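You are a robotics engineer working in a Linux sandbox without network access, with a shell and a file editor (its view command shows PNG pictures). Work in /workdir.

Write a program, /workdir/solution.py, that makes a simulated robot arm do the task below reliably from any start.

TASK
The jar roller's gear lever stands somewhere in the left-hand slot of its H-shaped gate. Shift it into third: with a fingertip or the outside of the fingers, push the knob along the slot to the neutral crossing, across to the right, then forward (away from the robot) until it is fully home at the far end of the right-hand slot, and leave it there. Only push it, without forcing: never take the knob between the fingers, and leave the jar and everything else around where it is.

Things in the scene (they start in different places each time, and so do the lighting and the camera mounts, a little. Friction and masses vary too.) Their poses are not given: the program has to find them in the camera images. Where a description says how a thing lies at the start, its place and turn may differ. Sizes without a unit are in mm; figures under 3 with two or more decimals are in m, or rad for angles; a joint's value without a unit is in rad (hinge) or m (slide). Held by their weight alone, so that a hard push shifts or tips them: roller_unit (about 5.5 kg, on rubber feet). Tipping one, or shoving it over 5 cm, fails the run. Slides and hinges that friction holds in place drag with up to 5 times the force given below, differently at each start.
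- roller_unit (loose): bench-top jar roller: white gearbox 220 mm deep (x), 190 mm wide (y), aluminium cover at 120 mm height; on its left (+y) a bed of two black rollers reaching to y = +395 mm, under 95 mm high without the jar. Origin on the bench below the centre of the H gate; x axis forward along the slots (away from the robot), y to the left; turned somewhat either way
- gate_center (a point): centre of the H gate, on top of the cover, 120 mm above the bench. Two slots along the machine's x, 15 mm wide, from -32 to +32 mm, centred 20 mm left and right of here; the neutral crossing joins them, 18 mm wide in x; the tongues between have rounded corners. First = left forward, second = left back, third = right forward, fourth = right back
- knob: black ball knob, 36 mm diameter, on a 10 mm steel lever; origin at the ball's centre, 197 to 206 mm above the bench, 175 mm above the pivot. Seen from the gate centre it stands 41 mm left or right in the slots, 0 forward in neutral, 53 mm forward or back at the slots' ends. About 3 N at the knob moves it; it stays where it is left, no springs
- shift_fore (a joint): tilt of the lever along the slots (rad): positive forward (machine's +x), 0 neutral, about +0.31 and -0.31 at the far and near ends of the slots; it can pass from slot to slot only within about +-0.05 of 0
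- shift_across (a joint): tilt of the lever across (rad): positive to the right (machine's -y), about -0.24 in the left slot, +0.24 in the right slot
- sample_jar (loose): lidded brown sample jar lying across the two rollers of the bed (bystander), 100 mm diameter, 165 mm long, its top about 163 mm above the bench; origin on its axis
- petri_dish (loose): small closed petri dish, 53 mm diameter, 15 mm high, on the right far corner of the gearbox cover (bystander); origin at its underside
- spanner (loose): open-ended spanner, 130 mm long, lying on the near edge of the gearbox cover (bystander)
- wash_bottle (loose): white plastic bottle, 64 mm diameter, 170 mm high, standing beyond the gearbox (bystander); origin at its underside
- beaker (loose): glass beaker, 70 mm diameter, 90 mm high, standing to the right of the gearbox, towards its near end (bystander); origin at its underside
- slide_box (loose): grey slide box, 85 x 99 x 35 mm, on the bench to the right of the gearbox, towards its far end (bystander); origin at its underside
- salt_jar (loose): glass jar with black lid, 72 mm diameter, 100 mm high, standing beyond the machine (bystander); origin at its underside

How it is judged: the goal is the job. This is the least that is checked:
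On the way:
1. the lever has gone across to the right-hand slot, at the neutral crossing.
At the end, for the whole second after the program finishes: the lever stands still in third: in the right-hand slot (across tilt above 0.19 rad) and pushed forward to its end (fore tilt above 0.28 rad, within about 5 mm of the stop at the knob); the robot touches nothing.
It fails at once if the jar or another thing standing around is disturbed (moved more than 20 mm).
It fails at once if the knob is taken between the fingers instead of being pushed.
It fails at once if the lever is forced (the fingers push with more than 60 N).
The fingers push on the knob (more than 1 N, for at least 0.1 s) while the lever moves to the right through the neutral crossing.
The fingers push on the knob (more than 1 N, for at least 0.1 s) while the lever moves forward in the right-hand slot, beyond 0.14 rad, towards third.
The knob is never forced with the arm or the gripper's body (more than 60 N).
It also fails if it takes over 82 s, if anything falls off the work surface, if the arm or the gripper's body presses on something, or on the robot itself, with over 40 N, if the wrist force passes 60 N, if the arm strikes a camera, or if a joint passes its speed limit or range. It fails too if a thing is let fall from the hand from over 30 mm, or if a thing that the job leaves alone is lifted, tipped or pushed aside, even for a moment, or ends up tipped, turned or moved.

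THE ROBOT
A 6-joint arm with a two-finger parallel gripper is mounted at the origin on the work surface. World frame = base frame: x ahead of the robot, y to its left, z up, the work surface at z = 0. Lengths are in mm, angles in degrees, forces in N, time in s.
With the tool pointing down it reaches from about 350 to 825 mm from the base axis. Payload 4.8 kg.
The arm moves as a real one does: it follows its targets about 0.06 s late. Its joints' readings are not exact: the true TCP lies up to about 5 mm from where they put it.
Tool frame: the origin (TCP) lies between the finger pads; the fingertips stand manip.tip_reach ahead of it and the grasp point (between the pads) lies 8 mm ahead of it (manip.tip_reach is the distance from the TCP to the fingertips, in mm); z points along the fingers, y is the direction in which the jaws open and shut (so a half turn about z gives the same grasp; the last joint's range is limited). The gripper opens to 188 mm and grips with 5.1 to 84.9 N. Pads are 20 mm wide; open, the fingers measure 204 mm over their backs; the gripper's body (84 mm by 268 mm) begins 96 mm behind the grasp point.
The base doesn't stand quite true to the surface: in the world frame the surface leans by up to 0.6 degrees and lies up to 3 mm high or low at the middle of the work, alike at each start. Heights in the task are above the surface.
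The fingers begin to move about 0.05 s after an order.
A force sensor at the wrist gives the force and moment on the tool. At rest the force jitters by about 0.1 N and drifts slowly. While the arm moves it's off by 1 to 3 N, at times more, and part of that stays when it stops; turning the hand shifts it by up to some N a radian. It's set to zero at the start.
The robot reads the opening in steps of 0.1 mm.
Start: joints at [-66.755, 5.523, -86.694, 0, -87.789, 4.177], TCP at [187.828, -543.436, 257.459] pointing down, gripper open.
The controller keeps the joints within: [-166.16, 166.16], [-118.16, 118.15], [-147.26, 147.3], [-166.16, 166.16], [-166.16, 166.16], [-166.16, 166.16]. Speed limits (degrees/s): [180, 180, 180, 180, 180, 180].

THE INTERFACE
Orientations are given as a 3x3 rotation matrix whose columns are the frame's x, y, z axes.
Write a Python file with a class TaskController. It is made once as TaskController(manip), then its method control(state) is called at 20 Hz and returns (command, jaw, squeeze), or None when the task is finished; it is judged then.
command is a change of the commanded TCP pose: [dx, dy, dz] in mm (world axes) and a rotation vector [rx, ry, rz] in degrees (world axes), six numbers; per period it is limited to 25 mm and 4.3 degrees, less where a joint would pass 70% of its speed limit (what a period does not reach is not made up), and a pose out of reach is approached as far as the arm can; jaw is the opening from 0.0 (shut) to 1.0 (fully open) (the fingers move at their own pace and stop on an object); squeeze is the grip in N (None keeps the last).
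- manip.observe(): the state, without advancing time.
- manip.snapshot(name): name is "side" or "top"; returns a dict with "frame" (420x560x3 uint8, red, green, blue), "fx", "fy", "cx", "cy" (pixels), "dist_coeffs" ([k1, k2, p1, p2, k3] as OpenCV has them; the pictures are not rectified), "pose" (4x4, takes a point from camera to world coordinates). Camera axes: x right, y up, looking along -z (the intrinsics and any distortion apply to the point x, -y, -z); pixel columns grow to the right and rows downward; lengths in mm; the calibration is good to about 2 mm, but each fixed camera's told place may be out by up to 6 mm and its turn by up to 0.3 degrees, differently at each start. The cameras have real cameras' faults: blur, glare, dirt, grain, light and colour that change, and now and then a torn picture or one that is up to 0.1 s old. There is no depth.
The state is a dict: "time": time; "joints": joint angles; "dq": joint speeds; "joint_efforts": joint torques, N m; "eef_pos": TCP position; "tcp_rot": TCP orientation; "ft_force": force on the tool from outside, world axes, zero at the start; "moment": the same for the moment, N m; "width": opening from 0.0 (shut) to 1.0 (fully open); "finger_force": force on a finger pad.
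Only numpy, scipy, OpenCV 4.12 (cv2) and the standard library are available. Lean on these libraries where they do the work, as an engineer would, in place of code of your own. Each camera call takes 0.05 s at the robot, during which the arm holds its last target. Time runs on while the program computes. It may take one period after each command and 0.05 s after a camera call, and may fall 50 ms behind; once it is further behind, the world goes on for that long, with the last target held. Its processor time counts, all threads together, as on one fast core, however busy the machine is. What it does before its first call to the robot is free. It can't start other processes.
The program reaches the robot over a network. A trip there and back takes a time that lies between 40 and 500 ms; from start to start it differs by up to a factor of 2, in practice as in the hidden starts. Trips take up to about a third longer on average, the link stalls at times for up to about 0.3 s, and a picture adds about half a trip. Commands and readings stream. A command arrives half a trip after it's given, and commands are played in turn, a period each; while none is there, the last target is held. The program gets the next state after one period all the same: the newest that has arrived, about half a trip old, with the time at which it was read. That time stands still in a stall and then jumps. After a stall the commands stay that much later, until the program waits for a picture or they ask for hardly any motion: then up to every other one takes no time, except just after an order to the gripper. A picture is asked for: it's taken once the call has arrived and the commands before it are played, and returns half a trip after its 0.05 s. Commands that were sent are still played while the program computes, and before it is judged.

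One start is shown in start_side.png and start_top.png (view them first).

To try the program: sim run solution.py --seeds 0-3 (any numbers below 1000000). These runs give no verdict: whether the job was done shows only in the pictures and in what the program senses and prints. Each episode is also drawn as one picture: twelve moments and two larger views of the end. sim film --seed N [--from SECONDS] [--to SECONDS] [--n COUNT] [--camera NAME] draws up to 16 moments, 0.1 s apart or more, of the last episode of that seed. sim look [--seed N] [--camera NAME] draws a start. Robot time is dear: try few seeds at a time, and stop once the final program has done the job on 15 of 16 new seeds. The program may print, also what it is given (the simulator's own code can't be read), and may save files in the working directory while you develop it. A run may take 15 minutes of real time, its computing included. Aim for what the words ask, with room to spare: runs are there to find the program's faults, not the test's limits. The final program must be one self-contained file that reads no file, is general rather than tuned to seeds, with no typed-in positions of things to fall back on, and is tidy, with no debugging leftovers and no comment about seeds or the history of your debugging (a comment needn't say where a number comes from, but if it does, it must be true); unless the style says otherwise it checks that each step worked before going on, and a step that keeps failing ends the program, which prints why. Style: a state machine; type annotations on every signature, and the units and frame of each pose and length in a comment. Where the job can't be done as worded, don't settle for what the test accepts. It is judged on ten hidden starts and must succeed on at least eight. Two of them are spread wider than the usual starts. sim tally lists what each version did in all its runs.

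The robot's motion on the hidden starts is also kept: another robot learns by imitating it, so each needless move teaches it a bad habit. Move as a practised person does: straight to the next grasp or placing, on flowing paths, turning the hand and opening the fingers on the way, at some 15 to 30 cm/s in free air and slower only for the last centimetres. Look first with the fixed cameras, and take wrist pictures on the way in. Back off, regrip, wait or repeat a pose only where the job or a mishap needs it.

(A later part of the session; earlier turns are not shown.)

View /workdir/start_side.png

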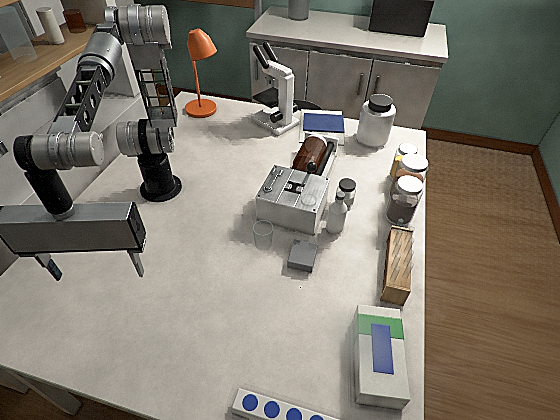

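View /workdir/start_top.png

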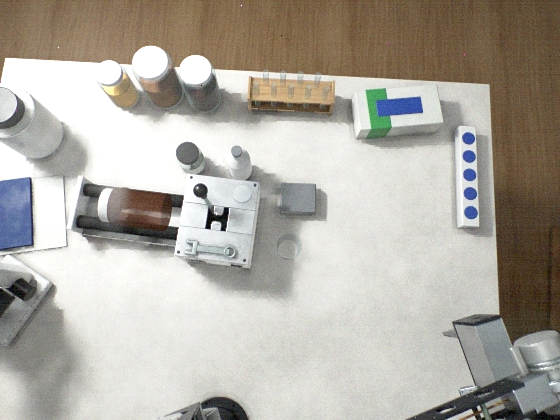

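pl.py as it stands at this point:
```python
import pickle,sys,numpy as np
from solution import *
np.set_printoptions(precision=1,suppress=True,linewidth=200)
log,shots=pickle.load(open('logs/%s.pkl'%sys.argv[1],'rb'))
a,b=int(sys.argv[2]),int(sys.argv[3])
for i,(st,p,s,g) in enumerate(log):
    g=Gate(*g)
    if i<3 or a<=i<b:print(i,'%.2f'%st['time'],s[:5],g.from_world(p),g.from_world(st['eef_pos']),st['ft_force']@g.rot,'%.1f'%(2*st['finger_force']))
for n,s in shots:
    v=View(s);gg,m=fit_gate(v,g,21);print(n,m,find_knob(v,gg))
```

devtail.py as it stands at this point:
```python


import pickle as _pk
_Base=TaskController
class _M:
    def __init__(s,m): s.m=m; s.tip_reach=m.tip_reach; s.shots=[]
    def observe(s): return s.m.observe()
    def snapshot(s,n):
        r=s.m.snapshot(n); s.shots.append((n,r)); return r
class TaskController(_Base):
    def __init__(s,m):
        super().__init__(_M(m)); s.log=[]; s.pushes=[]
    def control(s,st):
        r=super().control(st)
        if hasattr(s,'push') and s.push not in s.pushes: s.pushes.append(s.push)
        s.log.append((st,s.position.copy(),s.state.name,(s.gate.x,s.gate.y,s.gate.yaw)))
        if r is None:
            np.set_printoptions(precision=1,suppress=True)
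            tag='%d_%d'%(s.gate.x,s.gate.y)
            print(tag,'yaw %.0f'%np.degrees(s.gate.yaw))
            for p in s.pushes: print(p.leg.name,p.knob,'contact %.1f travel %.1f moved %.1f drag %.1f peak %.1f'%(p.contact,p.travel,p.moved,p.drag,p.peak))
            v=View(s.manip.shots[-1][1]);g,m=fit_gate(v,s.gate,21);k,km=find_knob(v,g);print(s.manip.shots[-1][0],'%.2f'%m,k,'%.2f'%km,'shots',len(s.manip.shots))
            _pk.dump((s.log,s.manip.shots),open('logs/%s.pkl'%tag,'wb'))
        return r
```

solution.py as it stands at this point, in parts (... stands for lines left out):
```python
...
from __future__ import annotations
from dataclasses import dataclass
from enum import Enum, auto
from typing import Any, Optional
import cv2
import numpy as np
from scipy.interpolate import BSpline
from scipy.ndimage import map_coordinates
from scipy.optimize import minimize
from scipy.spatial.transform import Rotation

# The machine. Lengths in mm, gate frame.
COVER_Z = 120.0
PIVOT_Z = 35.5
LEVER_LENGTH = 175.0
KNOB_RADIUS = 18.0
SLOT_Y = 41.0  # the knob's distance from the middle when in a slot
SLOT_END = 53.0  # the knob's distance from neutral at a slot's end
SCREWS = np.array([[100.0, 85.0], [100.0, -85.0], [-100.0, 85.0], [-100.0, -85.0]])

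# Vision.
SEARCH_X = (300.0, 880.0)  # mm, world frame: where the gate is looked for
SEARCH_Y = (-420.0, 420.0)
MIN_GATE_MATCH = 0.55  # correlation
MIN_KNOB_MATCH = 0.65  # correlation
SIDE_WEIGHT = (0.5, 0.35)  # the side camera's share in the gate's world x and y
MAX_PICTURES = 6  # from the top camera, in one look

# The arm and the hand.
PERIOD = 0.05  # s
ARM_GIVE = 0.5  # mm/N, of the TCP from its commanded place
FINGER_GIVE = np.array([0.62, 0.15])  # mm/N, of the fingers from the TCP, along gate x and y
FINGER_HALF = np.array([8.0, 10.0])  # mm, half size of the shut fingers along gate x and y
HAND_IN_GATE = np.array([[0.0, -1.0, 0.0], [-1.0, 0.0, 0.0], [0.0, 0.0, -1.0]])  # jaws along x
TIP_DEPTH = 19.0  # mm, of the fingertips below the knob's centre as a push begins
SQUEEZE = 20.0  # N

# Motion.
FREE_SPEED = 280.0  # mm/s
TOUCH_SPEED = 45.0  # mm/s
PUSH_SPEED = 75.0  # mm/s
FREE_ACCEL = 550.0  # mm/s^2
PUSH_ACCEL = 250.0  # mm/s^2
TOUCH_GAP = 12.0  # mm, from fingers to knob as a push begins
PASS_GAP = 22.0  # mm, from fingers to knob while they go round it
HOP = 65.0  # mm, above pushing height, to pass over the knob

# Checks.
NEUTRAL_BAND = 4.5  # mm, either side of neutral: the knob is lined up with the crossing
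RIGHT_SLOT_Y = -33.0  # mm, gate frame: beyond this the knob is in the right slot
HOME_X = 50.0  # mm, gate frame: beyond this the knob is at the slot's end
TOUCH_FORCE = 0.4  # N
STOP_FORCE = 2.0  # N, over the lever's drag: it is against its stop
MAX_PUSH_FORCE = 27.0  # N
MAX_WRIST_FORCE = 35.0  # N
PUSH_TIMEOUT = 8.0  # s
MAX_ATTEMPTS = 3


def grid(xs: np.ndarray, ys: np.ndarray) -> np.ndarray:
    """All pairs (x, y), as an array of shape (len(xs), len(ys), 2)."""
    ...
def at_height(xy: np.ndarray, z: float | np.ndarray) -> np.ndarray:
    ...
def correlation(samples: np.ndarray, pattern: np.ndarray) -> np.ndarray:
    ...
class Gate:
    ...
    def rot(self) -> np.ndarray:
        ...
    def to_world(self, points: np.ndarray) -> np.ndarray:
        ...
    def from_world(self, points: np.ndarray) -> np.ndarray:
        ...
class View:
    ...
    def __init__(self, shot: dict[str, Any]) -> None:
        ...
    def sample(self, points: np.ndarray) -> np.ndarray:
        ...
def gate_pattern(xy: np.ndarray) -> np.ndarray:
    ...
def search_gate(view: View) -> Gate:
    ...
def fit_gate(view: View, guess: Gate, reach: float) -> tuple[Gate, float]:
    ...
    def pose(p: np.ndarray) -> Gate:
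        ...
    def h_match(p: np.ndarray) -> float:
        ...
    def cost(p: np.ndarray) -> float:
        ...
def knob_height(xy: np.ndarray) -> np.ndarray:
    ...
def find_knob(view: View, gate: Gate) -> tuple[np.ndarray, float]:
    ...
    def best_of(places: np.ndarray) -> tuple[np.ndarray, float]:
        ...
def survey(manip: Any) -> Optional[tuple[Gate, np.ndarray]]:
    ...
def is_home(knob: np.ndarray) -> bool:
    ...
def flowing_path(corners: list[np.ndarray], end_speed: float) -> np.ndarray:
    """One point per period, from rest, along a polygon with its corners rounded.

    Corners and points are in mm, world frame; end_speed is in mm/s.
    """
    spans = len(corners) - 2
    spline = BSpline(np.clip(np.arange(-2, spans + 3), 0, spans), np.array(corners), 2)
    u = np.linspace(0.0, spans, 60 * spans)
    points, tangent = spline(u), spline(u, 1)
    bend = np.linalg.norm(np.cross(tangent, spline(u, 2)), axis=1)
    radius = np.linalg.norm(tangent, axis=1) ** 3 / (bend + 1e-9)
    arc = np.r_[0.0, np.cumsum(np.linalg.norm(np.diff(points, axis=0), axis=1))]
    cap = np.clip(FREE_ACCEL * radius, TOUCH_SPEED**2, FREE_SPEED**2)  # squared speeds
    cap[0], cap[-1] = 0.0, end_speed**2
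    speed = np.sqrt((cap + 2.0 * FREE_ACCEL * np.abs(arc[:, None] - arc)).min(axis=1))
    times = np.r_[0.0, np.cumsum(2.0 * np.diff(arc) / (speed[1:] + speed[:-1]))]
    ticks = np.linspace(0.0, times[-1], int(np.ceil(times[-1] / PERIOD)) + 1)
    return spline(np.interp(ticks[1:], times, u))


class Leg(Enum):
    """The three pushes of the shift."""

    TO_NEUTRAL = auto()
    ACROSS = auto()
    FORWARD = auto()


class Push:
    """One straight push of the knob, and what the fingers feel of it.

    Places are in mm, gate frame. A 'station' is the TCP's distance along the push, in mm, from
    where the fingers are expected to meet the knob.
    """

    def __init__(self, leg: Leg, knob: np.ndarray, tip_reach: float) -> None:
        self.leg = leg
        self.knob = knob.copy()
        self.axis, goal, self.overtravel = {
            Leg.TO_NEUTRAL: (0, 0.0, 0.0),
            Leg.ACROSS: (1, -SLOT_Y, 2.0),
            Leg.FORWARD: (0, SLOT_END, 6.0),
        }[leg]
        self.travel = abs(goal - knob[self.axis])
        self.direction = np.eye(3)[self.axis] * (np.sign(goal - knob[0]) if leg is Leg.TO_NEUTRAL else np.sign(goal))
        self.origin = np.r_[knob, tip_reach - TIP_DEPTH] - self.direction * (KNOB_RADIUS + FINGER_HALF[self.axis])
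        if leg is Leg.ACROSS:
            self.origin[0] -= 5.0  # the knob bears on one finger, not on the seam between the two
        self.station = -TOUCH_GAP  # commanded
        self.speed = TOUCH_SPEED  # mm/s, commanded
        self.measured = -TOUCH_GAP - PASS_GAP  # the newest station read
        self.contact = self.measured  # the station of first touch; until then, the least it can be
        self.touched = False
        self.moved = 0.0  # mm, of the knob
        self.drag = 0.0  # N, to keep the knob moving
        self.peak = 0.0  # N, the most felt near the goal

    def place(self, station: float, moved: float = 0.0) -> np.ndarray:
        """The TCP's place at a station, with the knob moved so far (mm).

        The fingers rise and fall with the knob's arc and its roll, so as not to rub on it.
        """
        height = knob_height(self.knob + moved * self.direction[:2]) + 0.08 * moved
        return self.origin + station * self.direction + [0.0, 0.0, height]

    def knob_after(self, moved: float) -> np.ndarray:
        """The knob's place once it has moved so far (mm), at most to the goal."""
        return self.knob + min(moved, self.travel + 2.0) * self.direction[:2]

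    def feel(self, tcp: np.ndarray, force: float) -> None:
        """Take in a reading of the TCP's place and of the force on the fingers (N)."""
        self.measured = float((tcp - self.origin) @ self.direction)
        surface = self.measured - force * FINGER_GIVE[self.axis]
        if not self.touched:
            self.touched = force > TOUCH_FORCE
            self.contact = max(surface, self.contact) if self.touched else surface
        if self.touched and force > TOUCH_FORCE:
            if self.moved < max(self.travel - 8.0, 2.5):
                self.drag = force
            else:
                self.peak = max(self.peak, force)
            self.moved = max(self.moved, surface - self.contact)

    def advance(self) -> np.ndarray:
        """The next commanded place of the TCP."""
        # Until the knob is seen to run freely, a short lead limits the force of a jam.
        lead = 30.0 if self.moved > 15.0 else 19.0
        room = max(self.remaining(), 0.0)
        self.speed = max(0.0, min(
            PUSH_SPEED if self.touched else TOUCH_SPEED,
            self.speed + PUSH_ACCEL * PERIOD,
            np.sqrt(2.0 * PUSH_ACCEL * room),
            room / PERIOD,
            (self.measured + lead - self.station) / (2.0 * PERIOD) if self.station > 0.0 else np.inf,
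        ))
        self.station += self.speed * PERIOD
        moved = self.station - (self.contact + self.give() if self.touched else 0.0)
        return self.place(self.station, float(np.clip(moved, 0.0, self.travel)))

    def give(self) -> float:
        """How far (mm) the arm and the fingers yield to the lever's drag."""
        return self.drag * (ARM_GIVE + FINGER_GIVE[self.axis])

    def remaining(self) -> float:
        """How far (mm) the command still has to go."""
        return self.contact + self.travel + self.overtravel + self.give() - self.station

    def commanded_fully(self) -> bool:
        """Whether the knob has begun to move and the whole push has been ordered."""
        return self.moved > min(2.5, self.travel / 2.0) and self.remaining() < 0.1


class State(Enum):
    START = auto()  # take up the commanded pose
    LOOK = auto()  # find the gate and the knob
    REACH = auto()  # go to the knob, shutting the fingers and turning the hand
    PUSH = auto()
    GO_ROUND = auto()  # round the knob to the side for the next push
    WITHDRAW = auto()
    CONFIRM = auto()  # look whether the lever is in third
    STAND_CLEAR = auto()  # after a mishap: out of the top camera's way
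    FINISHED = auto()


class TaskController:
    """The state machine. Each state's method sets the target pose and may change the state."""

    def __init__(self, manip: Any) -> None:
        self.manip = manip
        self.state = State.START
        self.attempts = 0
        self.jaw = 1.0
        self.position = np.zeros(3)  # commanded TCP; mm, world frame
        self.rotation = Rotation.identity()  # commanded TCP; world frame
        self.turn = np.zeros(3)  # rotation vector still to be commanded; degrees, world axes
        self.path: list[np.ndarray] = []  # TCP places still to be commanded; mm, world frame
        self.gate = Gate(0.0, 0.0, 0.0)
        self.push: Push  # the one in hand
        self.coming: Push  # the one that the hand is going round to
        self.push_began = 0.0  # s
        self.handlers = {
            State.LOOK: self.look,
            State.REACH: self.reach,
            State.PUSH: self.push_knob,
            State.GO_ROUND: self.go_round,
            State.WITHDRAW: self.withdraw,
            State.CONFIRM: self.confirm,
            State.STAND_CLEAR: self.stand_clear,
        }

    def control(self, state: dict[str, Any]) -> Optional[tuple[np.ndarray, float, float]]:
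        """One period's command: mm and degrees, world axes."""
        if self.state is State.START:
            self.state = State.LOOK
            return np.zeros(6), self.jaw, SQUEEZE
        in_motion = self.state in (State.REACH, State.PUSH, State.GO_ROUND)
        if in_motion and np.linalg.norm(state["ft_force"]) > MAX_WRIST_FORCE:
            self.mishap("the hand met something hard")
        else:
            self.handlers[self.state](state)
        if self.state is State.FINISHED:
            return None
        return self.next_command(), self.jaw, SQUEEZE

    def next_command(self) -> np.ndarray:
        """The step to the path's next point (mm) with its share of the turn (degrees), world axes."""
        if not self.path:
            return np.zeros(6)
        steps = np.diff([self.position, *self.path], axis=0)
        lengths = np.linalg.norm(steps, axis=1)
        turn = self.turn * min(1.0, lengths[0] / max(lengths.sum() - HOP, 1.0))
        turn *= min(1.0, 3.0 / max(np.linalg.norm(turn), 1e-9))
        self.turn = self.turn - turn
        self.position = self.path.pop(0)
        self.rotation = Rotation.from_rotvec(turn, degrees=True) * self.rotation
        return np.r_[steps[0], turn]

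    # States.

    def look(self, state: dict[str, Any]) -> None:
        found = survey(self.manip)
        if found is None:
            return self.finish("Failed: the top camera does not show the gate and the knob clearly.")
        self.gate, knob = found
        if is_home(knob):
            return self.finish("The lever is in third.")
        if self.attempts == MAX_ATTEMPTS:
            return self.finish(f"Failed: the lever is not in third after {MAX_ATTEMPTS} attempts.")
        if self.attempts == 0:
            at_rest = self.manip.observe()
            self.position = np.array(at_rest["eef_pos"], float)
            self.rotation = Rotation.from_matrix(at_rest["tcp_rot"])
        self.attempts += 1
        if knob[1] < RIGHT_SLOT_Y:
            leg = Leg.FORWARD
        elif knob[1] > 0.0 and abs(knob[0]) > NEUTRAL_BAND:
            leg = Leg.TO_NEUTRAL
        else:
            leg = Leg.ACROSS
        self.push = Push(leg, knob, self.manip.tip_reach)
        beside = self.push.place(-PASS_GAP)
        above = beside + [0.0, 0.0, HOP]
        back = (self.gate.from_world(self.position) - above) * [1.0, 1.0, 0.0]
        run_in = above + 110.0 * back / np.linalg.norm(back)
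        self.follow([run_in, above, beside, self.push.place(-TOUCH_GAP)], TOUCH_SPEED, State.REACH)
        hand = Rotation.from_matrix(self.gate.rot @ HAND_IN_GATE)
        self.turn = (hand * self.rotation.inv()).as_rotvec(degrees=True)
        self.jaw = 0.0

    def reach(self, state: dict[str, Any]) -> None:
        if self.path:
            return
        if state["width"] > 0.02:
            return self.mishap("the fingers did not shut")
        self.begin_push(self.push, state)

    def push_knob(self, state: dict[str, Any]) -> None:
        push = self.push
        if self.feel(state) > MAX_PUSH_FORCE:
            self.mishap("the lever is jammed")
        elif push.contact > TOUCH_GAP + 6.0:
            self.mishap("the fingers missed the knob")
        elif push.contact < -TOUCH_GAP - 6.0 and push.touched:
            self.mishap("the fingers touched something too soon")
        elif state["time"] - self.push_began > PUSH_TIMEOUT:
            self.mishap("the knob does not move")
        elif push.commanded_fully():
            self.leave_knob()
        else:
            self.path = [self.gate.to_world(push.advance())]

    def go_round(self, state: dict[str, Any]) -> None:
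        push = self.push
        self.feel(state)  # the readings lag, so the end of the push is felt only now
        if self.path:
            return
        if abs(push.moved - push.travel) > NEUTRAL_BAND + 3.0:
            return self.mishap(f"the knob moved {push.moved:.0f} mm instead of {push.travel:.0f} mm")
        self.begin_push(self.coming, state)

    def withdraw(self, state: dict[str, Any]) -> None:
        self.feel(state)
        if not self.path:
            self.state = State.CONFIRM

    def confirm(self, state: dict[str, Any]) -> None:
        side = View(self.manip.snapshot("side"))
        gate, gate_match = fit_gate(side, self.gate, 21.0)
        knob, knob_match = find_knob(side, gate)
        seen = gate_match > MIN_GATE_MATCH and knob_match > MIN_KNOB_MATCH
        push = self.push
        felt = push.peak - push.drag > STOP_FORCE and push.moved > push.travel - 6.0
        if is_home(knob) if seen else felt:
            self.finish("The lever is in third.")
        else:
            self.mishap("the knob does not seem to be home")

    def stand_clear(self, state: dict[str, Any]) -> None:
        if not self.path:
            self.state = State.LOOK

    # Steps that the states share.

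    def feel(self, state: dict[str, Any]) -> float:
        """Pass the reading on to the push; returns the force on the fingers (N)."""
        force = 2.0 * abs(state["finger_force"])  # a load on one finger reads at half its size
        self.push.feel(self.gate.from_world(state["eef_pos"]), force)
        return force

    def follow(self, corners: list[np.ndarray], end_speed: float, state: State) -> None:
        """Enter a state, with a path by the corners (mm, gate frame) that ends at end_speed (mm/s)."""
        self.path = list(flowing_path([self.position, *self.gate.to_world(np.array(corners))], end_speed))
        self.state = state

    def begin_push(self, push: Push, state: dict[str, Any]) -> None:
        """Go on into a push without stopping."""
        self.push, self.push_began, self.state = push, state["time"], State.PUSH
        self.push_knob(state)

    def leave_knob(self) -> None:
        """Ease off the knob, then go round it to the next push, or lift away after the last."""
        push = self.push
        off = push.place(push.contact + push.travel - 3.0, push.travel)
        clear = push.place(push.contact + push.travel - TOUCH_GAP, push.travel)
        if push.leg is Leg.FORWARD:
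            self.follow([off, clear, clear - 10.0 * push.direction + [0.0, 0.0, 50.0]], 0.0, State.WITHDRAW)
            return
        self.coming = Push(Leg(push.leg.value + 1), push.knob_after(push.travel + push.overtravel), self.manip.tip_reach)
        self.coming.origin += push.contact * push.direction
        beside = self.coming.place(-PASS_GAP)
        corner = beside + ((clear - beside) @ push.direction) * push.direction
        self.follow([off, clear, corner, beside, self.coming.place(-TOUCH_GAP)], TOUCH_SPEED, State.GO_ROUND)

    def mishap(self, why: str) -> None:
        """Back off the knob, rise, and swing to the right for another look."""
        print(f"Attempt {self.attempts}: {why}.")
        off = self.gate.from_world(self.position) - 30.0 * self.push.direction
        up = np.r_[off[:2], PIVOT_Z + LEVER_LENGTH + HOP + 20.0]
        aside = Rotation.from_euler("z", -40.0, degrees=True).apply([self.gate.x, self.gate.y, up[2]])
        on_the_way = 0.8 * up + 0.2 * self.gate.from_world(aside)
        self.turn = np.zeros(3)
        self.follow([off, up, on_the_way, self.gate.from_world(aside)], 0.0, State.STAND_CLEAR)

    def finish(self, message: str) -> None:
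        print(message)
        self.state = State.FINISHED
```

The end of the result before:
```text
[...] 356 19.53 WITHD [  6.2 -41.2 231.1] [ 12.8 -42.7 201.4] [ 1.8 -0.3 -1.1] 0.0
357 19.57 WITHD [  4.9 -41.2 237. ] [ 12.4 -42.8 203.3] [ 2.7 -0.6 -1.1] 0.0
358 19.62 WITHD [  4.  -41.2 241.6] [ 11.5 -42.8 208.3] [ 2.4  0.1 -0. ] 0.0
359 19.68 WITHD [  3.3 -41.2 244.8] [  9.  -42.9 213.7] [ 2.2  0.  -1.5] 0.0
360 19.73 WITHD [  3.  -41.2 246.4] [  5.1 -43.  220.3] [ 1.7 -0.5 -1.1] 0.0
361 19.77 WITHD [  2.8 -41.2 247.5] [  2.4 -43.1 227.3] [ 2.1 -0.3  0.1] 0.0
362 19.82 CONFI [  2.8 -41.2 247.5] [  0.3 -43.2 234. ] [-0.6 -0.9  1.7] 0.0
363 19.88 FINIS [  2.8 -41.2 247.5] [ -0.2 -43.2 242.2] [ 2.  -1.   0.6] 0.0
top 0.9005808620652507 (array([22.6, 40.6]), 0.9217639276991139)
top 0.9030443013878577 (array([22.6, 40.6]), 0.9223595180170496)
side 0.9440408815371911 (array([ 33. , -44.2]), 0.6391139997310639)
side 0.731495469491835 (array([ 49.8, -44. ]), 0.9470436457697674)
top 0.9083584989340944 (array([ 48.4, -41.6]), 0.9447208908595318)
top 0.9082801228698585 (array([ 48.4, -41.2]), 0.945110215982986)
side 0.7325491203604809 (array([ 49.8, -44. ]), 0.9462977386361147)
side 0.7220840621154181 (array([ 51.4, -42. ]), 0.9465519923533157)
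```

```bash
cd /workdir; python3 - <<'E'
s=open('solution.py').read()
def rep(a,b):
    global s
    assert s.count(a)==1,a
    s=s.replace(a,b)
rep("SLOT_END = 53.0  # the knob's distance from neutral at a slot's end","SLOT_END = 50.5  # the knob's distance from neutral when the lever meets a slot's end")
rep("FINGER_GIVE = np.array([0.62, 0.15])  # mm/N, of the fingers from the TCP, along gate x and y\n",
"FINGER_GIVE = 0.14  # mm/N, of the fingers from the TCP\nJAW_GIVE = 0.5  # mm/N more in the jaws' direction, until their play is taken up\nJAW_PLAY = 2.4  # mm\n")
rep("FREE_ACCEL = 550.0","CREEP_SPEED = 8.0  # mm/s, on to the stop\nFREE_ACCEL = 500.0")
rep("HOME_X = 50.0  # mm, gate frame: beyond this the knob is at the slot's end","HOME_X = 47.5  # mm, gate frame: a knob seen beyond this is at the slot's end\nSTOP_RANGE = 8.0  # mm, either side of where the stop is expected")
rep("MAX_PUSH_FORCE = 27.0  # N\nMAX_WRIST_FORCE = 35.0","MAX_PUSH_FORCE = 22.0  # N, about what shoves the machine\nMAX_WRIST_FORCE = 32.0")
rep("u = np.linspace(0.0, spans, 60 * spans)","u = np.linspace(0.0, spans, 600 * spans)")
rep("""    speed = np.sqrt((cap + 2.0 * FREE_ACCEL * np.abs(arc[:, None] - arc)).min(axis=1))
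""","""    ramp = 2.0 * FREE_ACCEL * arc
    speeding_up = np.minimum.accumulate(cap - ramp) + ramp
    slowing_down = np.minimum.accumulate((cap + ramp)[::-1])[::-1] - ramp
    speed = np.sqrt(np.minimum(speeding_up, slowing_down).clip(min=0.0))
""")
s=s[:s.index("class Leg(Enum)")]+'''class Leg(Enum):
    """The three pushes of the shift, in order."""

    TO_NEUTRAL = auto()
    ACROSS = auto()
    FORWARD = auto()


class Push:
    """One straight push of the knob, and what the fingers feel of it.

    A 'station' is the TCP's distance along the push, in mm, from where the fingers are expected
    to meet the knob.
    """

    def __init__(self, leg: Leg, gate: Gate, knob: np.ndarray, tip_reach: float, drag: float) -> None:
        """knob is its place (mm, gate frame); drag is the lever's as last felt (N)."""
        goals = {Leg.TO_NEUTRAL: (0.0, knob[1]), Leg.ACROSS: (knob[0], -SLOT_Y), Leg.FORWARD: (SLOT_END, knob[1])}
        self.leg = leg
        self.gate = gate
        self.start = knob  # mm, gate frame
        self.goal = np.array(goals[leg])  # mm, gate frame
        self.travel = float(np.linalg.norm(self.goal - knob))  # mm
        self.heading = (self.goal - knob) / self.travel  # gate axes
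        self.direction = gate.rot[:, :2] @ self.heading  # world axes
        self.tcp_rise = tip_reach - TIP_DEPTH  # mm, above the knob's centre
        self.origin = knob - self.heading * (KNOB_RADIUS + FINGER_HALF)  # station 0; mm, gate frame
        if leg is Leg.ACROSS:
            self.origin[0] -= OFF_SEAM
        self.station = -TOUCH_GAP  # commanded
        self.speed = TOUCH_SPEED  # mm/s, commanded
        self.measured = -PASS_GAP  # the newest station read
        self.contact = -PASS_GAP  # the station of first touch; until then, the least it can be
        self.touched = False
        self.moved = 0.0  # mm, of the knob
        self.drag = drag  # N, to keep the knob moving
        self.at_stop = False

    def place(self, station: float, moved: float = 0.0) -> np.ndarray:
        """The TCP (mm, world frame) at a station, with the knob moved so far (mm).

        The fingers rise and fall with the knob's arc and its roll, so as not to rub on it.
        """
        height = knob_height(self.start + moved * self.heading) + moved * KNOB_RADIUS / LEVER_LENGTH
        return self.gate.to_world(np.r_[self.origin + station * self.heading, height + self.tcp_rise])

    def flex(self, force: float) -> float:
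        """How far (mm) the fingers yield to a force (N)."""
        return FINGER_GIVE * force + (0.0 if self.leg is Leg.ACROSS else min(JAW_GIVE * force, JAW_PLAY))

    def feel(self, state: dict[str, Any]) -> float:
        """Take in a reading; returns the force on the fingers (N)."""
        force = 2.0 * abs(state["finger_force"])  # a load on one finger reads at half its size
        self.measured = float((state["eef_pos"] - self.place(0.0)) @ self.direction)
        surface = self.measured - self.flex(force)
        if not self.touched:
            self.touched = force > TOUCH_FORCE
            self.contact = max(surface, self.contact) if self.touched else surface
        if force > TOUCH_FORCE:
            if self.leg is not Leg.FORWARD or self.moved < self.travel - STOP_RANGE:
                if self.moved < max(self.travel - STOP_RANGE, UNDER_WAY):
                    self.drag = force
            elif force > 1.1 * self.drag + STOP_FORCE:
                self.at_stop = True
            self.moved = max(self.moved, surface - self.contact)
        return force

    def remaining(self) -> float:
        """How far (mm) the command has to go for the knob to come to rest at its goal."""
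        give = ARM_GIVE * self.drag + self.flex(self.drag) if self.touched else 0.0
        return self.contact + self.travel + give - self.station

    def advance(self) -> np.ndarray:
        """The next commanded TCP (mm, world frame)."""
        room = max(self.remaining(), 0.0)
        braking = min(np.sqrt(2.0 * PUSH_ACCEL * room), room / PERIOD)
        if self.leg is Leg.FORWARD:
            braking = max(braking, CREEP_SPEED)
        # The command never gets far ahead of the readings: that limits the force of a jam.
        lead = FREE_LEAD if self.moved > 15.0 else FIRST_LEAD
        leash = (max(self.measured, -TOUCH_GAP) + lead - self.station) / (2.0 * PERIOD)
        top_speed = PUSH_SPEED if self.touched else TOUCH_SPEED
        self.speed = max(0.0, min(top_speed, self.speed + PUSH_ACCEL * PERIOD, braking, leash))
        self.station += self.speed * PERIOD
        moved = self.travel - self.remaining() if self.touched else 0.0
        return self.place(self.station, float(np.clip(moved, 0.0, self.travel)))

    def done(self) -> bool:
        """Whether the fingers should now ease off."""
        if self.leg is Leg.FORWARD:
            return self.at_stop or (self.touched and self.remaining() < -STOP_RANGE)
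        return self.moved > UNDER_WAY and self.remaining() < 0.1

    def felt_gate(self) -> Gate:
        """The gate, shifted along the push to agree with where the knob was touched."""
        shift = self.contact * self.direction
        return Gate(self.gate.x + shift[0], self.gate.y + shift[1], self.gate.yaw)


class State(Enum):
    START = auto()  # bring the arm on to its commanded pose
    LOOK = auto()  # find the gate and the knob
    REACH = auto()  # go to the knob, shutting the fingers and turning the hand
    PUSH = auto()
    GO_ROUND = auto()  # round the knob to the side for the next push
    WITHDRAW = auto()
    CONFIRM = auto()  # look whether the lever is in third
    STAND_CLEAR = auto()  # after a mishap: out of the top camera's way
    FINISHED = auto()


class TaskController:
    """The state machine. Each state's method may lay out a path and may change the state."""

    def __init__(self, manip: Any) -> None:
        self.manip = manip
        self.state = State.START
        self.attempts = 0
        self.jaw = 1.0
        self.position = np.zeros(3)  # commanded TCP; mm, world frame
        self.rotation = Rotation.identity()  # commanded TCP; world frame
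        self.turn = np.zeros(3)  # rotation vector still to be commanded; degrees, world axes
        self.path: list[np.ndarray] = []  # TCP places still to be commanded; mm, world frame
        self.push: Push  # the one in hand
        self.coming: Push  # the one that the hand is going round to
        self.push_began = 0.0  # s
        self.handlers = {
            State.LOOK: self.look,
            State.REACH: self.reach,
            State.PUSH: self.push_knob,
            State.GO_ROUND: self.go_round,
            State.WITHDRAW: self.withdraw,
            State.CONFIRM: self.confirm,
            State.STAND_CLEAR: self.stand_clear,
        }

    def control(self, state: dict[str, Any]) -> Optional[tuple[np.ndarray, float, float]]:
        """One period's command (mm and degrees, world axes), jaw opening and squeeze (N)."""
        if self.state is State.START:
            # The first order to move settles the arm, so that it then reads its commanded pose.
            self.state = State.LOOK
            return np.array([0.0, 0.0, 0.2, 0.0, 0.0, 0.0]), self.jaw, SQUEEZE
        near_things = self.state in (State.REACH, State.PUSH, State.GO_ROUND)
        if near_things and np.linalg.norm(state["ft_force"]) > MAX_WRIST_FORCE:
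            self.mishap("the hand met something hard")
        else:
            self.handlers[self.state](state)
        if self.state is State.FINISHED:
            return None
        return self.next_command(), self.jaw, SQUEEZE

    def next_command(self) -> np.ndarray:
        """The step to the path's next point (mm) with its share of the turn (degrees), world axes."""
        if not self.path:
            return np.zeros(6)
        steps = np.diff([self.position, *self.path], axis=0)
        lengths = np.linalg.norm(steps, axis=1)
        turn = self.turn * min(1.0, lengths[0] / max(lengths.sum() - HOP, 1.0))
        turn *= min(1.0, MAX_TURN / max(np.linalg.norm(turn), 1e-9))
        self.turn = self.turn - turn
        self.position = self.path.pop(0)
        self.rotation = Rotation.from_rotvec(turn, degrees=True) * self.rotation
        return np.r_[steps[0], turn]

    # The states.

    def look(self, state: dict[str, Any]) -> None:
        found = survey(self.manip)
        if found is None:
            self.finish("Failed: the top camera does not show the gate and the knob clearly.")
        elif is_home(found[1]):
            self.finish("The lever is in third.")
        elif self.attempts == MAX_ATTEMPTS:
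            self.finish(f"Failed: the lever is not in third after {MAX_ATTEMPTS} attempts.")
        else:
            self.begin_attempt(*found)

    def reach(self, state: dict[str, Any]) -> None:
        if self.path:
            return
        if state["width"] > 0.02:
            self.mishap("the fingers did not shut")
        else:
            self.begin_push(self.push, state)

    def push_knob(self, state: dict[str, Any]) -> None:
        push = self.push
        force = push.feel(state)
        if push.touched and push.contact < -TOUCH_GAP - 6.0:
            self.mishap("the fingers touched something too soon")
        elif push.contact > TOUCH_GAP + 6.0:
            self.mishap("the fingers missed the knob")
        elif push.done():
            self.leave_knob()
        elif force > MAX_PUSH_FORCE or state["time"] - self.push_began > PUSH_TIMEOUT:
            self.mishap("the lever is jammed")
        else:
            self.path = [push.advance()]

    def go_round(self, state: dict[str, Any]) -> None:
        push = self.push
        push.feel(state)  # the readings lag, so the end of the push is felt only now
        if self.path:
            return
        if abs(push.moved - push.travel) > PUSH_TOLERANCE:
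            self.mishap(f"the knob moved {push.moved:.0f} mm instead of {push.travel:.0f} mm")
        else:
            self.begin_push(self.coming, state)

    def withdraw(self, state: dict[str, Any]) -> None:
        self.push.feel(state)
        if not self.path:
            self.state = State.CONFIRM

    def confirm(self, state: dict[str, Any]) -> None:
        side = View(self.manip.snapshot("side"))
        gate, gate_match = fit_gate(side, self.push.gate, 21.0)
        knob, knob_match = find_knob(side, gate)
        seen = gate_match > MIN_GATE_MATCH and knob_match > MIN_KNOB_MATCH
        if self.push.at_stop and (is_home(knob) or not seen):
            self.finish("The lever is in third.")
        else:
            self.mishap("the knob does not seem to be home")

    def stand_clear(self, state: dict[str, Any]) -> None:
        if not self.path:
            self.state = State.LOOK

    # The changes of state.

    def follow(self, corners: list[np.ndarray], end_speed: float, state: State) -> None:
        """Enter a state, with a path by the corners (mm, world frame) that ends at end_speed (mm/s)."""
        self.path = list(flowing_path([self.position, *corners], end_speed))
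        self.state = state

    def begin_attempt(self, gate: Gate, knob: np.ndarray) -> None:
        """Set out for the first push that a knob at this place (mm, gate frame) needs."""
        if self.attempts == 0:
            at_rest = self.manip.observe()
            self.position = np.array(at_rest["eef_pos"], float)
            self.rotation = Rotation.from_matrix(at_rest["tcp_rot"])
        if knob[1] < RIGHT_SLOT_Y:
            leg = Leg.FORWARD
        elif knob[1] > 0.0 and abs(knob[0]) > NEUTRAL_BAND:
            leg = Leg.TO_NEUTRAL
        else:
            leg = Leg.ACROSS
        drag = min(self.push.drag, MAX_DRAG) if self.attempts else 0.0
        self.push = Push(leg, gate, knob, self.manip.tip_reach, drag)
        self.attempts += 1
        beside = self.push.place(-PASS_GAP)
        above = beside + HOP * UP
        back = (self.position - above) * [1.0, 1.0, 0.0]
        run_in = above + RUN_IN * back / np.linalg.norm(back)
        self.follow([run_in, above, beside, self.push.place(-TOUCH_GAP)], TOUCH_SPEED, State.REACH)
        hand = Rotation.from_matrix(gate.rot @ HAND_IN_GATE)
        self.turn = (hand * self.rotation.inv()).as_rotvec(degrees=True)
        self.jaw = 0.0

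    def begin_push(self, push: Push, state: dict[str, Any]) -> None:
        """Go on into a push without stopping."""
        self.push, self.push_began, self.state = push, state["time"], State.PUSH
        self.push_knob(state)

    def leave_knob(self) -> None:
        """Ease off the knob, then go round it to the next push, or lift away after the last."""
        push = self.push
        off = push.place(push.contact + push.travel - 4.0, push.travel)
        clear = push.place(push.contact + push.travel - TOUCH_GAP - 2.0, push.travel)
        if push.leg is Leg.FORWARD:
            self.follow([off, clear, clear - 10.0 * push.direction + 45.0 * UP], 0.0, State.WITHDRAW)
            return
        self.coming = Push(Leg(push.leg.value + 1), push.felt_gate(), push.goal, self.manip.tip_reach, push.drag)
        beside = self.coming.place(-PASS_GAP)
        corner = beside + ((clear - beside) @ push.direction) * push.direction
        self.follow([off, clear, corner, beside, self.coming.place(-TOUCH_GAP)], TOUCH_SPEED, State.GO_ROUND)

    def mishap(self, why: str) -> None:
        """Back off the knob, rise, and swing to the right for another look."""
        print(f"Attempt {self.attempts}: {why}.")
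        gate = self.push.gate
        off = self.position - FREE_LEAD * self.push.direction
        up = np.r_[off[:2], max(off[2] + 10.0, PIVOT_Z + LEVER_LENGTH + HOP)]
        aside = Rotation.from_euler("z", -40.0, degrees=True).apply([gate.x, gate.y, up[2]])
        self.turn = np.zeros(3)
        self.follow([off, up, 0.8 * up + 0.2 * aside, aside], 0.0, State.STAND_CLEAR)

    def finish(self, message: str) -> None:
        print(message)
        self.state = State.FINISHED
'''
rep("SQUEEZE = 20.0  # N\n","OFF_SEAM = 5.0  # mm: pushed sideways, the knob bears on one finger, not between the two\nSQUEEZE = 20.0  # N\n")
rep("HOP = 65.0  # mm, above pushing height, to pass over the knob\n","""HOP = 65.0  # mm, above pushing height, to pass over the knob
RUN_IN = 110.0  # mm, of level travel at that height
FIRST_LEAD = 19.0  # mm, of the command over the readings, as a push begins
FREE_LEAD = 30.0  # mm, the same once the knob runs freely
MAX_TURN = 3.0  # degrees a period
UP = np.array([0.0, 0.0, 1.0])  # world frame
""")
rep("TOUCH_FORCE = 0.4","UNDER_WAY = 2.0  # mm, of the knob: it is sliding\nPUSH_TOLERANCE = 6.0  # mm, on the knob's travel\nMAX_DRAG = 15.0  # N\nTOUCH_FORCE = 0.4")
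open('solution.py','w').write(s)
d=open('devtail.py').read()
d=d.replace("(s.gate.x,s.gate.y,s.gate.yaw)))","(lambda g:(g.x,g.y,g.yaw))(s.pushes[0].gate if s.pushes else Gate(0,0,0))))")
d=d.replace("            np.set_printoptions","            s.gate=s.pushes[0].gate\n            np.set_printoptions")
d=d.replace("p.knob,","p.start,").replace("peak %.1f","stop %d").replace("p.peak","p.at_stop")
d=d.replace("print(tag,'yaw %.0f'%np.degrees(s.gate.yaw))","print(tag,'yaw %.0f'%np.degrees(s.gate.yaw),'maxF %.1f'%max(2*l[0]['finger_force'] for l in s.log),'start',s.log[1][1])")
d=d.replace("'shots',len(s.manip.shots))","'shots',len(s.manip.shots),'unit moved',(lambda a:np.array([g.x-a.x,g.y-a.y]))(fit_gate(View([x for n,x in s.manip.shots if n==s.manip.shots[-1][0]][0]),s.gate,21)[0]))")
open('devtail.py','w').write(d)
E
cat solution.py devtail.py > dev.py; sim run dev.py --seeds 0-3
```

```text
seed 0: ran (13.29 s, 0.12 s of it while the program computed)
  peaks (forces smoothed over 0.04 s; joint_speed as a share of its limit): {'wrist_N': 11.56, 'joint_speed': 0.26}
  printed:
    The lever is in third.
    592_-148 yaw -16 maxF 10.6 start [ 189.2 -542.6  257.4]
    TO_NEUTRAL [22.6 40.6] contact 3.3 travel 22.6 moved 24.5 drag 5.6 stop 0
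    ACROSS [ 0.  40.6] contact 1.2 travel 81.6 moved 82.7 drag 6.2 stop 0
    FORWARD [  0. -41.] contact -2.4 travel 50.5 moved 51.9 drag 5.5 stop 1
    side 0.74 [ 49.8 -40.8] 0.95 shots 4 unit moved [-0.  -0.1]
seed 1: ran (13.66 s, 0.23 s of it while the program computed)
  peaks (forces smoothed over 0.04 s; joint_speed as a share of its limit): {'wrist_N': 16.75, 'joint_speed': 0.24}
  printed:
    The lever is in third.
    539_36 yaw -6 maxF 15.7 start [ 188.9 -542.5  257.5]
    TO_NEUTRAL [25.8 38.6] contact -2.4 travel 25.8 moved 26.2 drag 5.5 stop 0
    ACROSS [ 0.  38.6] contact 3.2 travel 79.6 moved 80.5 drag 5.8 stop 0
    FORWARD [  0. -41.] contact -1.2 travel 50.5 moved 48.9 drag 5.7 stop 1
    side 0.68 [ 51.4 -37.2] 0.86 shots 4 unit moved [ 0.  -0.1]
seed 2: ran (13.33 s, 0.11 s of it while the program computed)
  peaks (forces smoothed over 0.04 s; joint_speed as a share of its limit): {'wrist_N': 8.91, 'joint_speed': 0.24}
  printed:
    The lever is in third.
    571_-15 yaw -9 maxF 8.3 start [ 189.6 -542.4  257.2]
    TO_NEUTRAL [33.4 39.4] contact 5.8 travel 33.4 moved 36.8 drag 4.2 stop 0
    ACROSS [ 0.  39.4] contact 3.3 travel 80.4 moved 80.7 drag 5.8 stop 0
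    FORWARD [  0. -41.] contact -4.6 travel 50.5 moved 52.8 drag 3.5 stop 1
    side 0.74 [ 50.2 -39.4] 0.94 shots 4 unit moved [ 0.1 -0. ]
seed 3: ran (13.51 s, 0.12 s of it while the program computed)
  peaks (forces smoothed over 0.04 s; joint_speed as a share of its limit): {'wrist_N': 14.73, 'joint_speed': 0.23}
  printed:
    The lever is in third.
    568_-54 yaw -5 maxF 13.8 start [ 189.3 -542.5  257.3]
    TO_NEUTRAL [41.6 39. ] contact 2.9 travel 41.6 moved 42.3 drag 5.5 stop 0
    ACROSS [ 0. 39.] contact -3.8 travel 80.0 moved 82.1 drag 3.3 stop 0
    FORWARD [  0. -41.] contact -1.2 travel 50.5 moved 49.2 drag 5.7 stop 1
    side 0.76 [ 49.8 -40.6] 0.95 shots 4 unit moved [-0.1  0. ]
seed 0 drawn, picture: /workdir/pics/film_15_0.png
seed 1 drawn, picture: /workdir/pics/film_15_1.png
seed 2 drawn, picture: /workdir/pics/film_15_2.png
seed 3 drawn, picture: /workdir/pics/film_15_3.png
4 run
```

```bash
cd /workdir; python3 pl.py 539_36 168 225; python3 pl.py 571_-15 66 100; python3 -c "import matplotlib" 
```

View /workdir/pics/film_15_1.png

```text
0 0.00 LOOK [0. 0. 0.] [ 191.2 -543.5  254.3] [0. 0. 0.] 0.0
1 0.00 REACH [-292.1 -610.6  257.5] [-289.7 -611.4  254.3] [0. 0. 0.] 0.0
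2 0.93 REACH [-291.4 -609.4  257.5] [-292.8 -611.6  257.6] [-0.1  0.2 -0.1] 0.0
168 9.22 GO_RO [-45.4 -29.  205.6] [-38.9  -3.7 207.2] [-3.6  0.9  0.8] 0.0
169 9.26 GO_RO [-44.5 -34.9 205.6] [-41.2  -4.9 206.7] [-1.  -0.1  0. ] 0.0
170 9.32 GO_RO [-42.9 -39.3 205.6] [-44.2  -8.4 206.3] [-1.6  1.  -0.3] 0.0
171 9.38 GO_RO [-40.8 -42.2 205.6] [-46.  -13.7 206. ] [-1.8 -0.2 -0.2] 0.0
172 9.43 GO_RO [-38.3 -43.7 205.6] [-46.6 -19.8 205.9] [-1.8  0.7 -0.2] 0.0
173 9.47 GO_RO [-35.6 -44.2 205.6] [-46.2 -26.9 205.9] [-1.6 -1.2 -0.1] 0.0
174 9.53 PUSH [-33.4 -44.2 205.6] [-45.2 -33.6 205.9] [-1.1 -0.5 -0.1] 0.0
175 9.57 PUSH [-31.1 -44.2 205.6] [-44.3 -39.8 205.9] [-1.1  0.1  0.9] 0.0
176 9.62 PUSH [-28.9 -44.2 205.6] [-43.  -45.5 205.5] [-1.4 -1.5  0.1] 0.0
177 9.67 PUSH [-26.6 -44.2 205.6] [-41.1 -47.7 205.3] [-0.6 -4.7 -0.1] 0.0
178 9.72 PUSH [-24.4 -44.2 205.6] [-38.3 -46.8 205.4] [-0.9  0.1  0.1] 0.0
179 9.78 PUSH [-22.1 -44.2 205.6] [-34.9 -46.4 205.6] [-1.1 -0.8  0.4] 0.0
180 9.82 PUSH [-19.9 -44.2 205.6] [-32.4 -46.  205.7] [-0.8 -0.7  0.3] 0.0
181 9.87 PUSH [-17.6 -44.2 205.6] [-30.3 -45.6 205.7] [-0.8 -0.5  0. ] 0.0
182 9.93 PUSH [-15.4 -44.2 205.6] [-27.5 -45.3 205.7] [-1.2 -0.5 -0.1] 0.0
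183 9.96 PUSH [-13.1 -44.2 205.6] [-25.9 -45.1 205.7] [-1.2 -0.6 -0.1] 0.0
184 10.02 PUSH [-10.2 -44.2 206.5] [-23.6 -45.  205.7] [-3.9 -0.6  1.3] 1.8
185 10.07 PUSH [ -6.7 -44.2 206.4] [-21.2 -45.  205.8] [-5.7 -1.6  3.6] 5.4
186 10.12 PUSH [ -3.4 -44.2 206.5] [-19.1 -45.  205.9] [-7.  -1.6  4.9] 6.4
187 10.17 PUSH [ -0.8 -44.2 206.5] [-17.2 -45.  206. ] [-7.4 -1.3  5.3] 6.3
188 10.22 PUSH [  1.7 -44.2 206.5] [-14.9 -45.  206.1] [-7.4 -2.   4.5] 6.3
189 10.27 PUSH [  4.3 -44.2 206.4] [-12.  -45.  206.3] [-6.8 -2.   2.7] 6.1
190 10.32 PUSH [  7.2 -44.2 206.3] [ -8.9 -45.  206.3] [-6.7 -1.9  2.9] 6.1
191 10.37 PUSH [ 10.7 -44.2 206.1] [ -5.5 -45.  206.3] [-6.4 -1.5  3. ] 6.0
192 10.42 PUSH [ 14.5 -44.2 205.8] [ -2.7 -45.  206.3] [-6.8 -1.1  2.3] 5.9
193 10.47 PUSH [ 18.2 -44.2 205.4] [  0.2 -45.  206.2] [-6.7 -1.2  2.1] 5.8
194 10.52 PUSH [ 22.  -44.2 204.9] [  2.3 -45.  206.1] [-6.7 -1.5  1.9] 5.8
195 10.57 PUSH [ 25.5 -44.2 204.3] [  5.1 -44.9 205.9] [-7.3 -0.9  1.4] 5.8
196 10.62 PUSH [ 28.3 -44.2 203.9] [  8.3 -44.9 205.6] [-6.6 -0.7  1.4] 5.9
197 10.68 PUSH [ 30.4 -44.2 203.4] [ 12.5 -44.8 205.2] [-7.1 -0.9  1.6] 5.8
198 10.72 PUSH [ 31.8 -44.2 203.2] [ 15.4 -44.7 204.9] [-7.1 -0.9  1.7] 5.8
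199 10.76 PUSH [ 32.2 -44.2 203.2] [ 18.4 -44.6 204.4] [-7.1 -0.4  1.2] 5.8
200 10.82 PUSH [ 32.6 -44.2 203.2] [ 22.4 -44.5 203.8] [-6.6 -0.   1.6] 5.7
201 10.87 PUSH [ 33.  -44.2 203.2] [ 25.2 -44.4 203.3] [-6.5 -0.2  1.8] 5.7
202 10.93 WITHD [ 32.4 -44.2 203.2] [ 27.  -44.3 202.9] [-12.   -0.8   5.8] 11.8
203 10.97 WITHD [ 30.7 -44.2 203.2] [ 27.6 -44.3 202.7] [-14.2  -1.1   7.9] 14.1
204 11.02 WITHD [ 27.8 -44.2 203.2] [ 27.7 -44.3 202.7] [-15.2  -1.2   7.4] 14.6
205 11.07 WITHD [ 23.9 -44.2 203.2] [ 27.8 -44.3 202.7] [-15.9  -1.4   7.6] 15.3
206 11.12 WITHD [ 19.9 -44.2 203.2] [ 27.9 -44.3 202.7] [-15.9  -1.2   8.1] 15.7
207 11.17 WITHD [ 17.  -44.2 203.2] [ 27.9 -44.3 202.7] [-15.8  -1.6   7.6] 15.5
208 11.22 WITHD [ 15.2 -44.2 204.1] [ 27.9 -44.3 202.7] [-13.7  -0.8   7.7] 14.4
209 11.28 WITHD [ 13.6 -44.2 206.6] [ 26.7 -44.4 202.9] [-6.1  0.1  3.9] 5.9
210 11.32 WITHD [ 11.9 -44.2 210.3] [ 25.5 -44.4 203.1] [-2.5  0.5  2.4] 2.1
211 11.37 WITHD [ 10.2 -44.2 215.3] [ 23.2 -44.6 203.1] [-0.4 -0.2  0.2] 0.0
212 11.42 WITHD [  8.3 -44.2 221.4] [ 19.9 -45.1 203.1] [-0.7 -0.4 -0.9] 0.0
213 11.47 WITHD [  6.5 -44.2 228.3] [ 17.5 -45.2 203.6] [-0.7 -0.7 -1.2] 0.0
214 11.53 WITHD [  4.9 -44.2 234.3] [ 15.7 -45.  206.1] [-0.5 -0.9 -1.3] 0.0
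215 11.57 WITHD [  3.7 -44.2 239.3] [ 14.  -45.  209.1] [-0.7 -0.6 -0.4] 0.0
216 11.62 WITHD [  2.8 -44.2 243.2] [ 11.5 -45.  212.9] [-1.2 -0.7 -0.2] 0.0
217 11.67 WITHD [  2.2 -44.2 245.9] [  8.4 -45.  217.2] [-1.4 -1.1 -1.9] 0.0
218 11.72 WITHD [  1.8 -44.2 247.6] [  5.1 -45.1 224.9] [-1.3 -1.2 -0.1] 0.0
219 11.78 WITHD [  1.7 -44.2 248.2] [  3.4 -45.  232.1] [-1.1 -0.6  0.6] 0.0
220 11.82 CONFI [  1.7 -44.2 248.2] [  2.9 -44.8 237.2] [-0.7 -0.2  0.9] 0.0
221 11.87 FINIS [  1.7 -44.2 248.2] [  2.2 -44.7 241.8] [-1.4 -0.5  1. ] 0.0
top 0.8978006757027797 (array([25.8, 38.6]), 0.9279668130604298)
top 0.8953494479868065 (array([25.8, 38.6]), 0.9271721097636765)
side 0.8611831177936852 (array([ 43.8, -50.4]), 0.5775238940820682)
side 0.6772748014560509 (array([ 51.4, -37.2]), 0.8596430880264381)
0 0.00 LOOK [0. 0. 0.] [ 191.2 -543.5  254.3] [0. 0. 0.] 0.0
1 0.00 REACH [-298.  -578.   257.2] [-296.2 -578.8  254.3] [0. 0. 0.] 0.0
2 0.74 REACH [-297.2 -576.7  257.2] [-298.8 -579.   257.3] [ 0.1  0.2 -0. ] 0.0
66 3.94 REACH [ 79.6  39.4 213.7] [ 80.9  38.5 245.9] [1.5 0.7 1.7] 0.0
67 3.98 REACH [ 78.1  39.4 208.6] [ 81.8  39.1 241.4] [0.6 0.6 1.8] 0.0
68 4.03 REACH [ 76.1  39.4 205.1] [ 81.8  39.1 233.6] [ 1.1 -0.5  0.3] 0.0
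69 4.09 REACH [ 73.9  39.4 203.3] [ 80.7  38.8 223.5] [ 0.6 -0.8 -0.8] 0.0
70 4.14 REACH [ 71.4  39.4 202.7] [ 79.3  38.5 215.8] [-0.7 -0.5 -0.2] 0.0
71 4.19 PUSH [ 69.2  39.4 202.7] [ 77.7  38.2 208.7] [-0.1 -0.4  0.3] 0.0
72 4.23 PUSH [ 66.9  39.4 202.7] [ 75.6  38.3 203.4] [ 0.  -0.4 -1.9] 0.0
73 4.28 PUSH [ 64.6  39.4 202.7] [ 72.9  38.3 200.1] [ 0.2 -0.2 -1.7] 0.0
74 4.34 PUSH [ 62.4  39.4 202.7] [ 70.3  38.5 199.9] [ 0.  -0.4 -0.5] 0.0
75 4.39 PUSH [ 60.1  39.4 202.7] [ 68.3  38.6 200.9] [-0.3 -0.6  0.1] 0.0
76 4.43 PUSH [ 57.9  39.4 202.7] [ 66.6  38.7 201.7] [-0.1 -0.5  0.2] 0.0
77 4.48 PUSH [ 55.6  39.4 202.7] [ 64.4  38.8 202.3] [-0.4 -0.3  0.4] 0.0
78 4.53 PUSH [ 53.4  39.4 202.7] [ 62.1  38.9 202.6] [-0.5 -0.4  0.3] 0.0
79 4.58 PUSH [ 51.1  39.4 202.7] [ 59.8  38.9 202.9] [-0.2 -0.4  0.2] 0.0
80 4.64 PUSH [ 48.9  39.4 202.7] [ 57.2  38.9 203.1] [ 0.  -0.6  0.4] 0.0
81 4.69 PUSH [ 46.7  39.4 202.7] [ 54.9  38.9 203.2] [ 0.  -0.6  0.4] 0.0
82 4.73 PUSH [ 43.8  39.4 205.1] [ 53.   38.9 203.2] [ 0.2 -0.5  0.8] 1.0
83 4.78 PUSH [ 40.3  39.4 205.5] [ 51.5  39.  203.6] [ 2.8 -0.3  0.3] 2.5
84 4.83 PUSH [ 36.5  39.4 205.9] [ 50.1  39.1 204. ] [5.  0.1 0.9] 4.4
85 4.89 PUSH [ 32.8  39.4 206.7] [ 47.6  39.2 204.6] [4.9 0.1 1.2] 4.7
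86 4.94 PUSH [ 29.3  39.4 207.5] [ 44.9  39.4 205.5] [ 4.6 -0.1 -1.5] 3.8
87 4.98 PUSH [ 26.2  39.4 208. ] [ 42.1  39.5 206.1] [ 4.5  0.2 -1.1] 4.2
88 5.04 PUSH [ 22.5  39.4 208.5] [ 37.7  39.7 207. ] [3.7 0.6 0.5] 4.5
89 5.09 PUSH [ 19.5  39.4 209. ] [ 33.7  39.9 207.8] [4.4 0.4 0. ] 4.4
90 5.14 PUSH [ 17.2  39.4 209.2] [ 29.7  40.  208.5] [3.5 1.  0.3] 4.2
91 5.19 PUSH [ 15.7  39.4 209.4] [ 26.3  40.1 208.9] [4.9 2.  0.4] 4.4
92 5.24 PUSH [ 15.5  39.4 209.4] [ 22.5  40.2 209.4] [3.8 2.1 0.1] 4.2
93 5.29 GO_RO [ 16.1  39.4 209.4] [ 19.1  40.3 209.8] [3.2 2.7 0.1] 4.1
94 5.34 GO_RO [ 17.9  39.4 209.4] [ 16.7  40.3 210.1] [3.2 2.8 0.3] 4.0
95 5.38 GO_RO [ 21.   39.4 209.4] [ 15.2  40.3 210.2] [ 2.8  3.  -0.2] 3.9
96 5.44 GO_RO [ 25.1  39.4 209.4] [ 14.5  40.2 210.2] [2.9 3.3 0.7] 3.7
97 5.49 GO_RO [ 28.3  39.4 209.4] [ 14.5  40.2 210.2] [3.1 3.4 0.9] 3.8
98 5.54 GO_RO [ 30.5  39.9 209.4] [ 14.8  40.3 210.2] [ 1.2  2.5 -0.2] 3.2
99 5.59 GO_RO [ 31.9  42.  209.3] [ 16.5  40.4 210.1] [-0.5  0.9  0.1] 0.8
top 0.9014275444048465 (array([33.4, 39. ]), 0.9249424051724441)
top 0.9076002190750637 (array([33.4, 39.4]), 0.9201169011306602)
side 0.9316236359482517 (array([ 6.4, 25.6]), 0.5648167195914046)
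side 0.7403005964100574 (array([ 50.2, -39.4]), 0.9356096390017974)
Traceback (most recent call last):
  File "<string>", line 1, in <module>
    import matplotlib
ModuleNotFoundError: No module named 'matplotlib'
```

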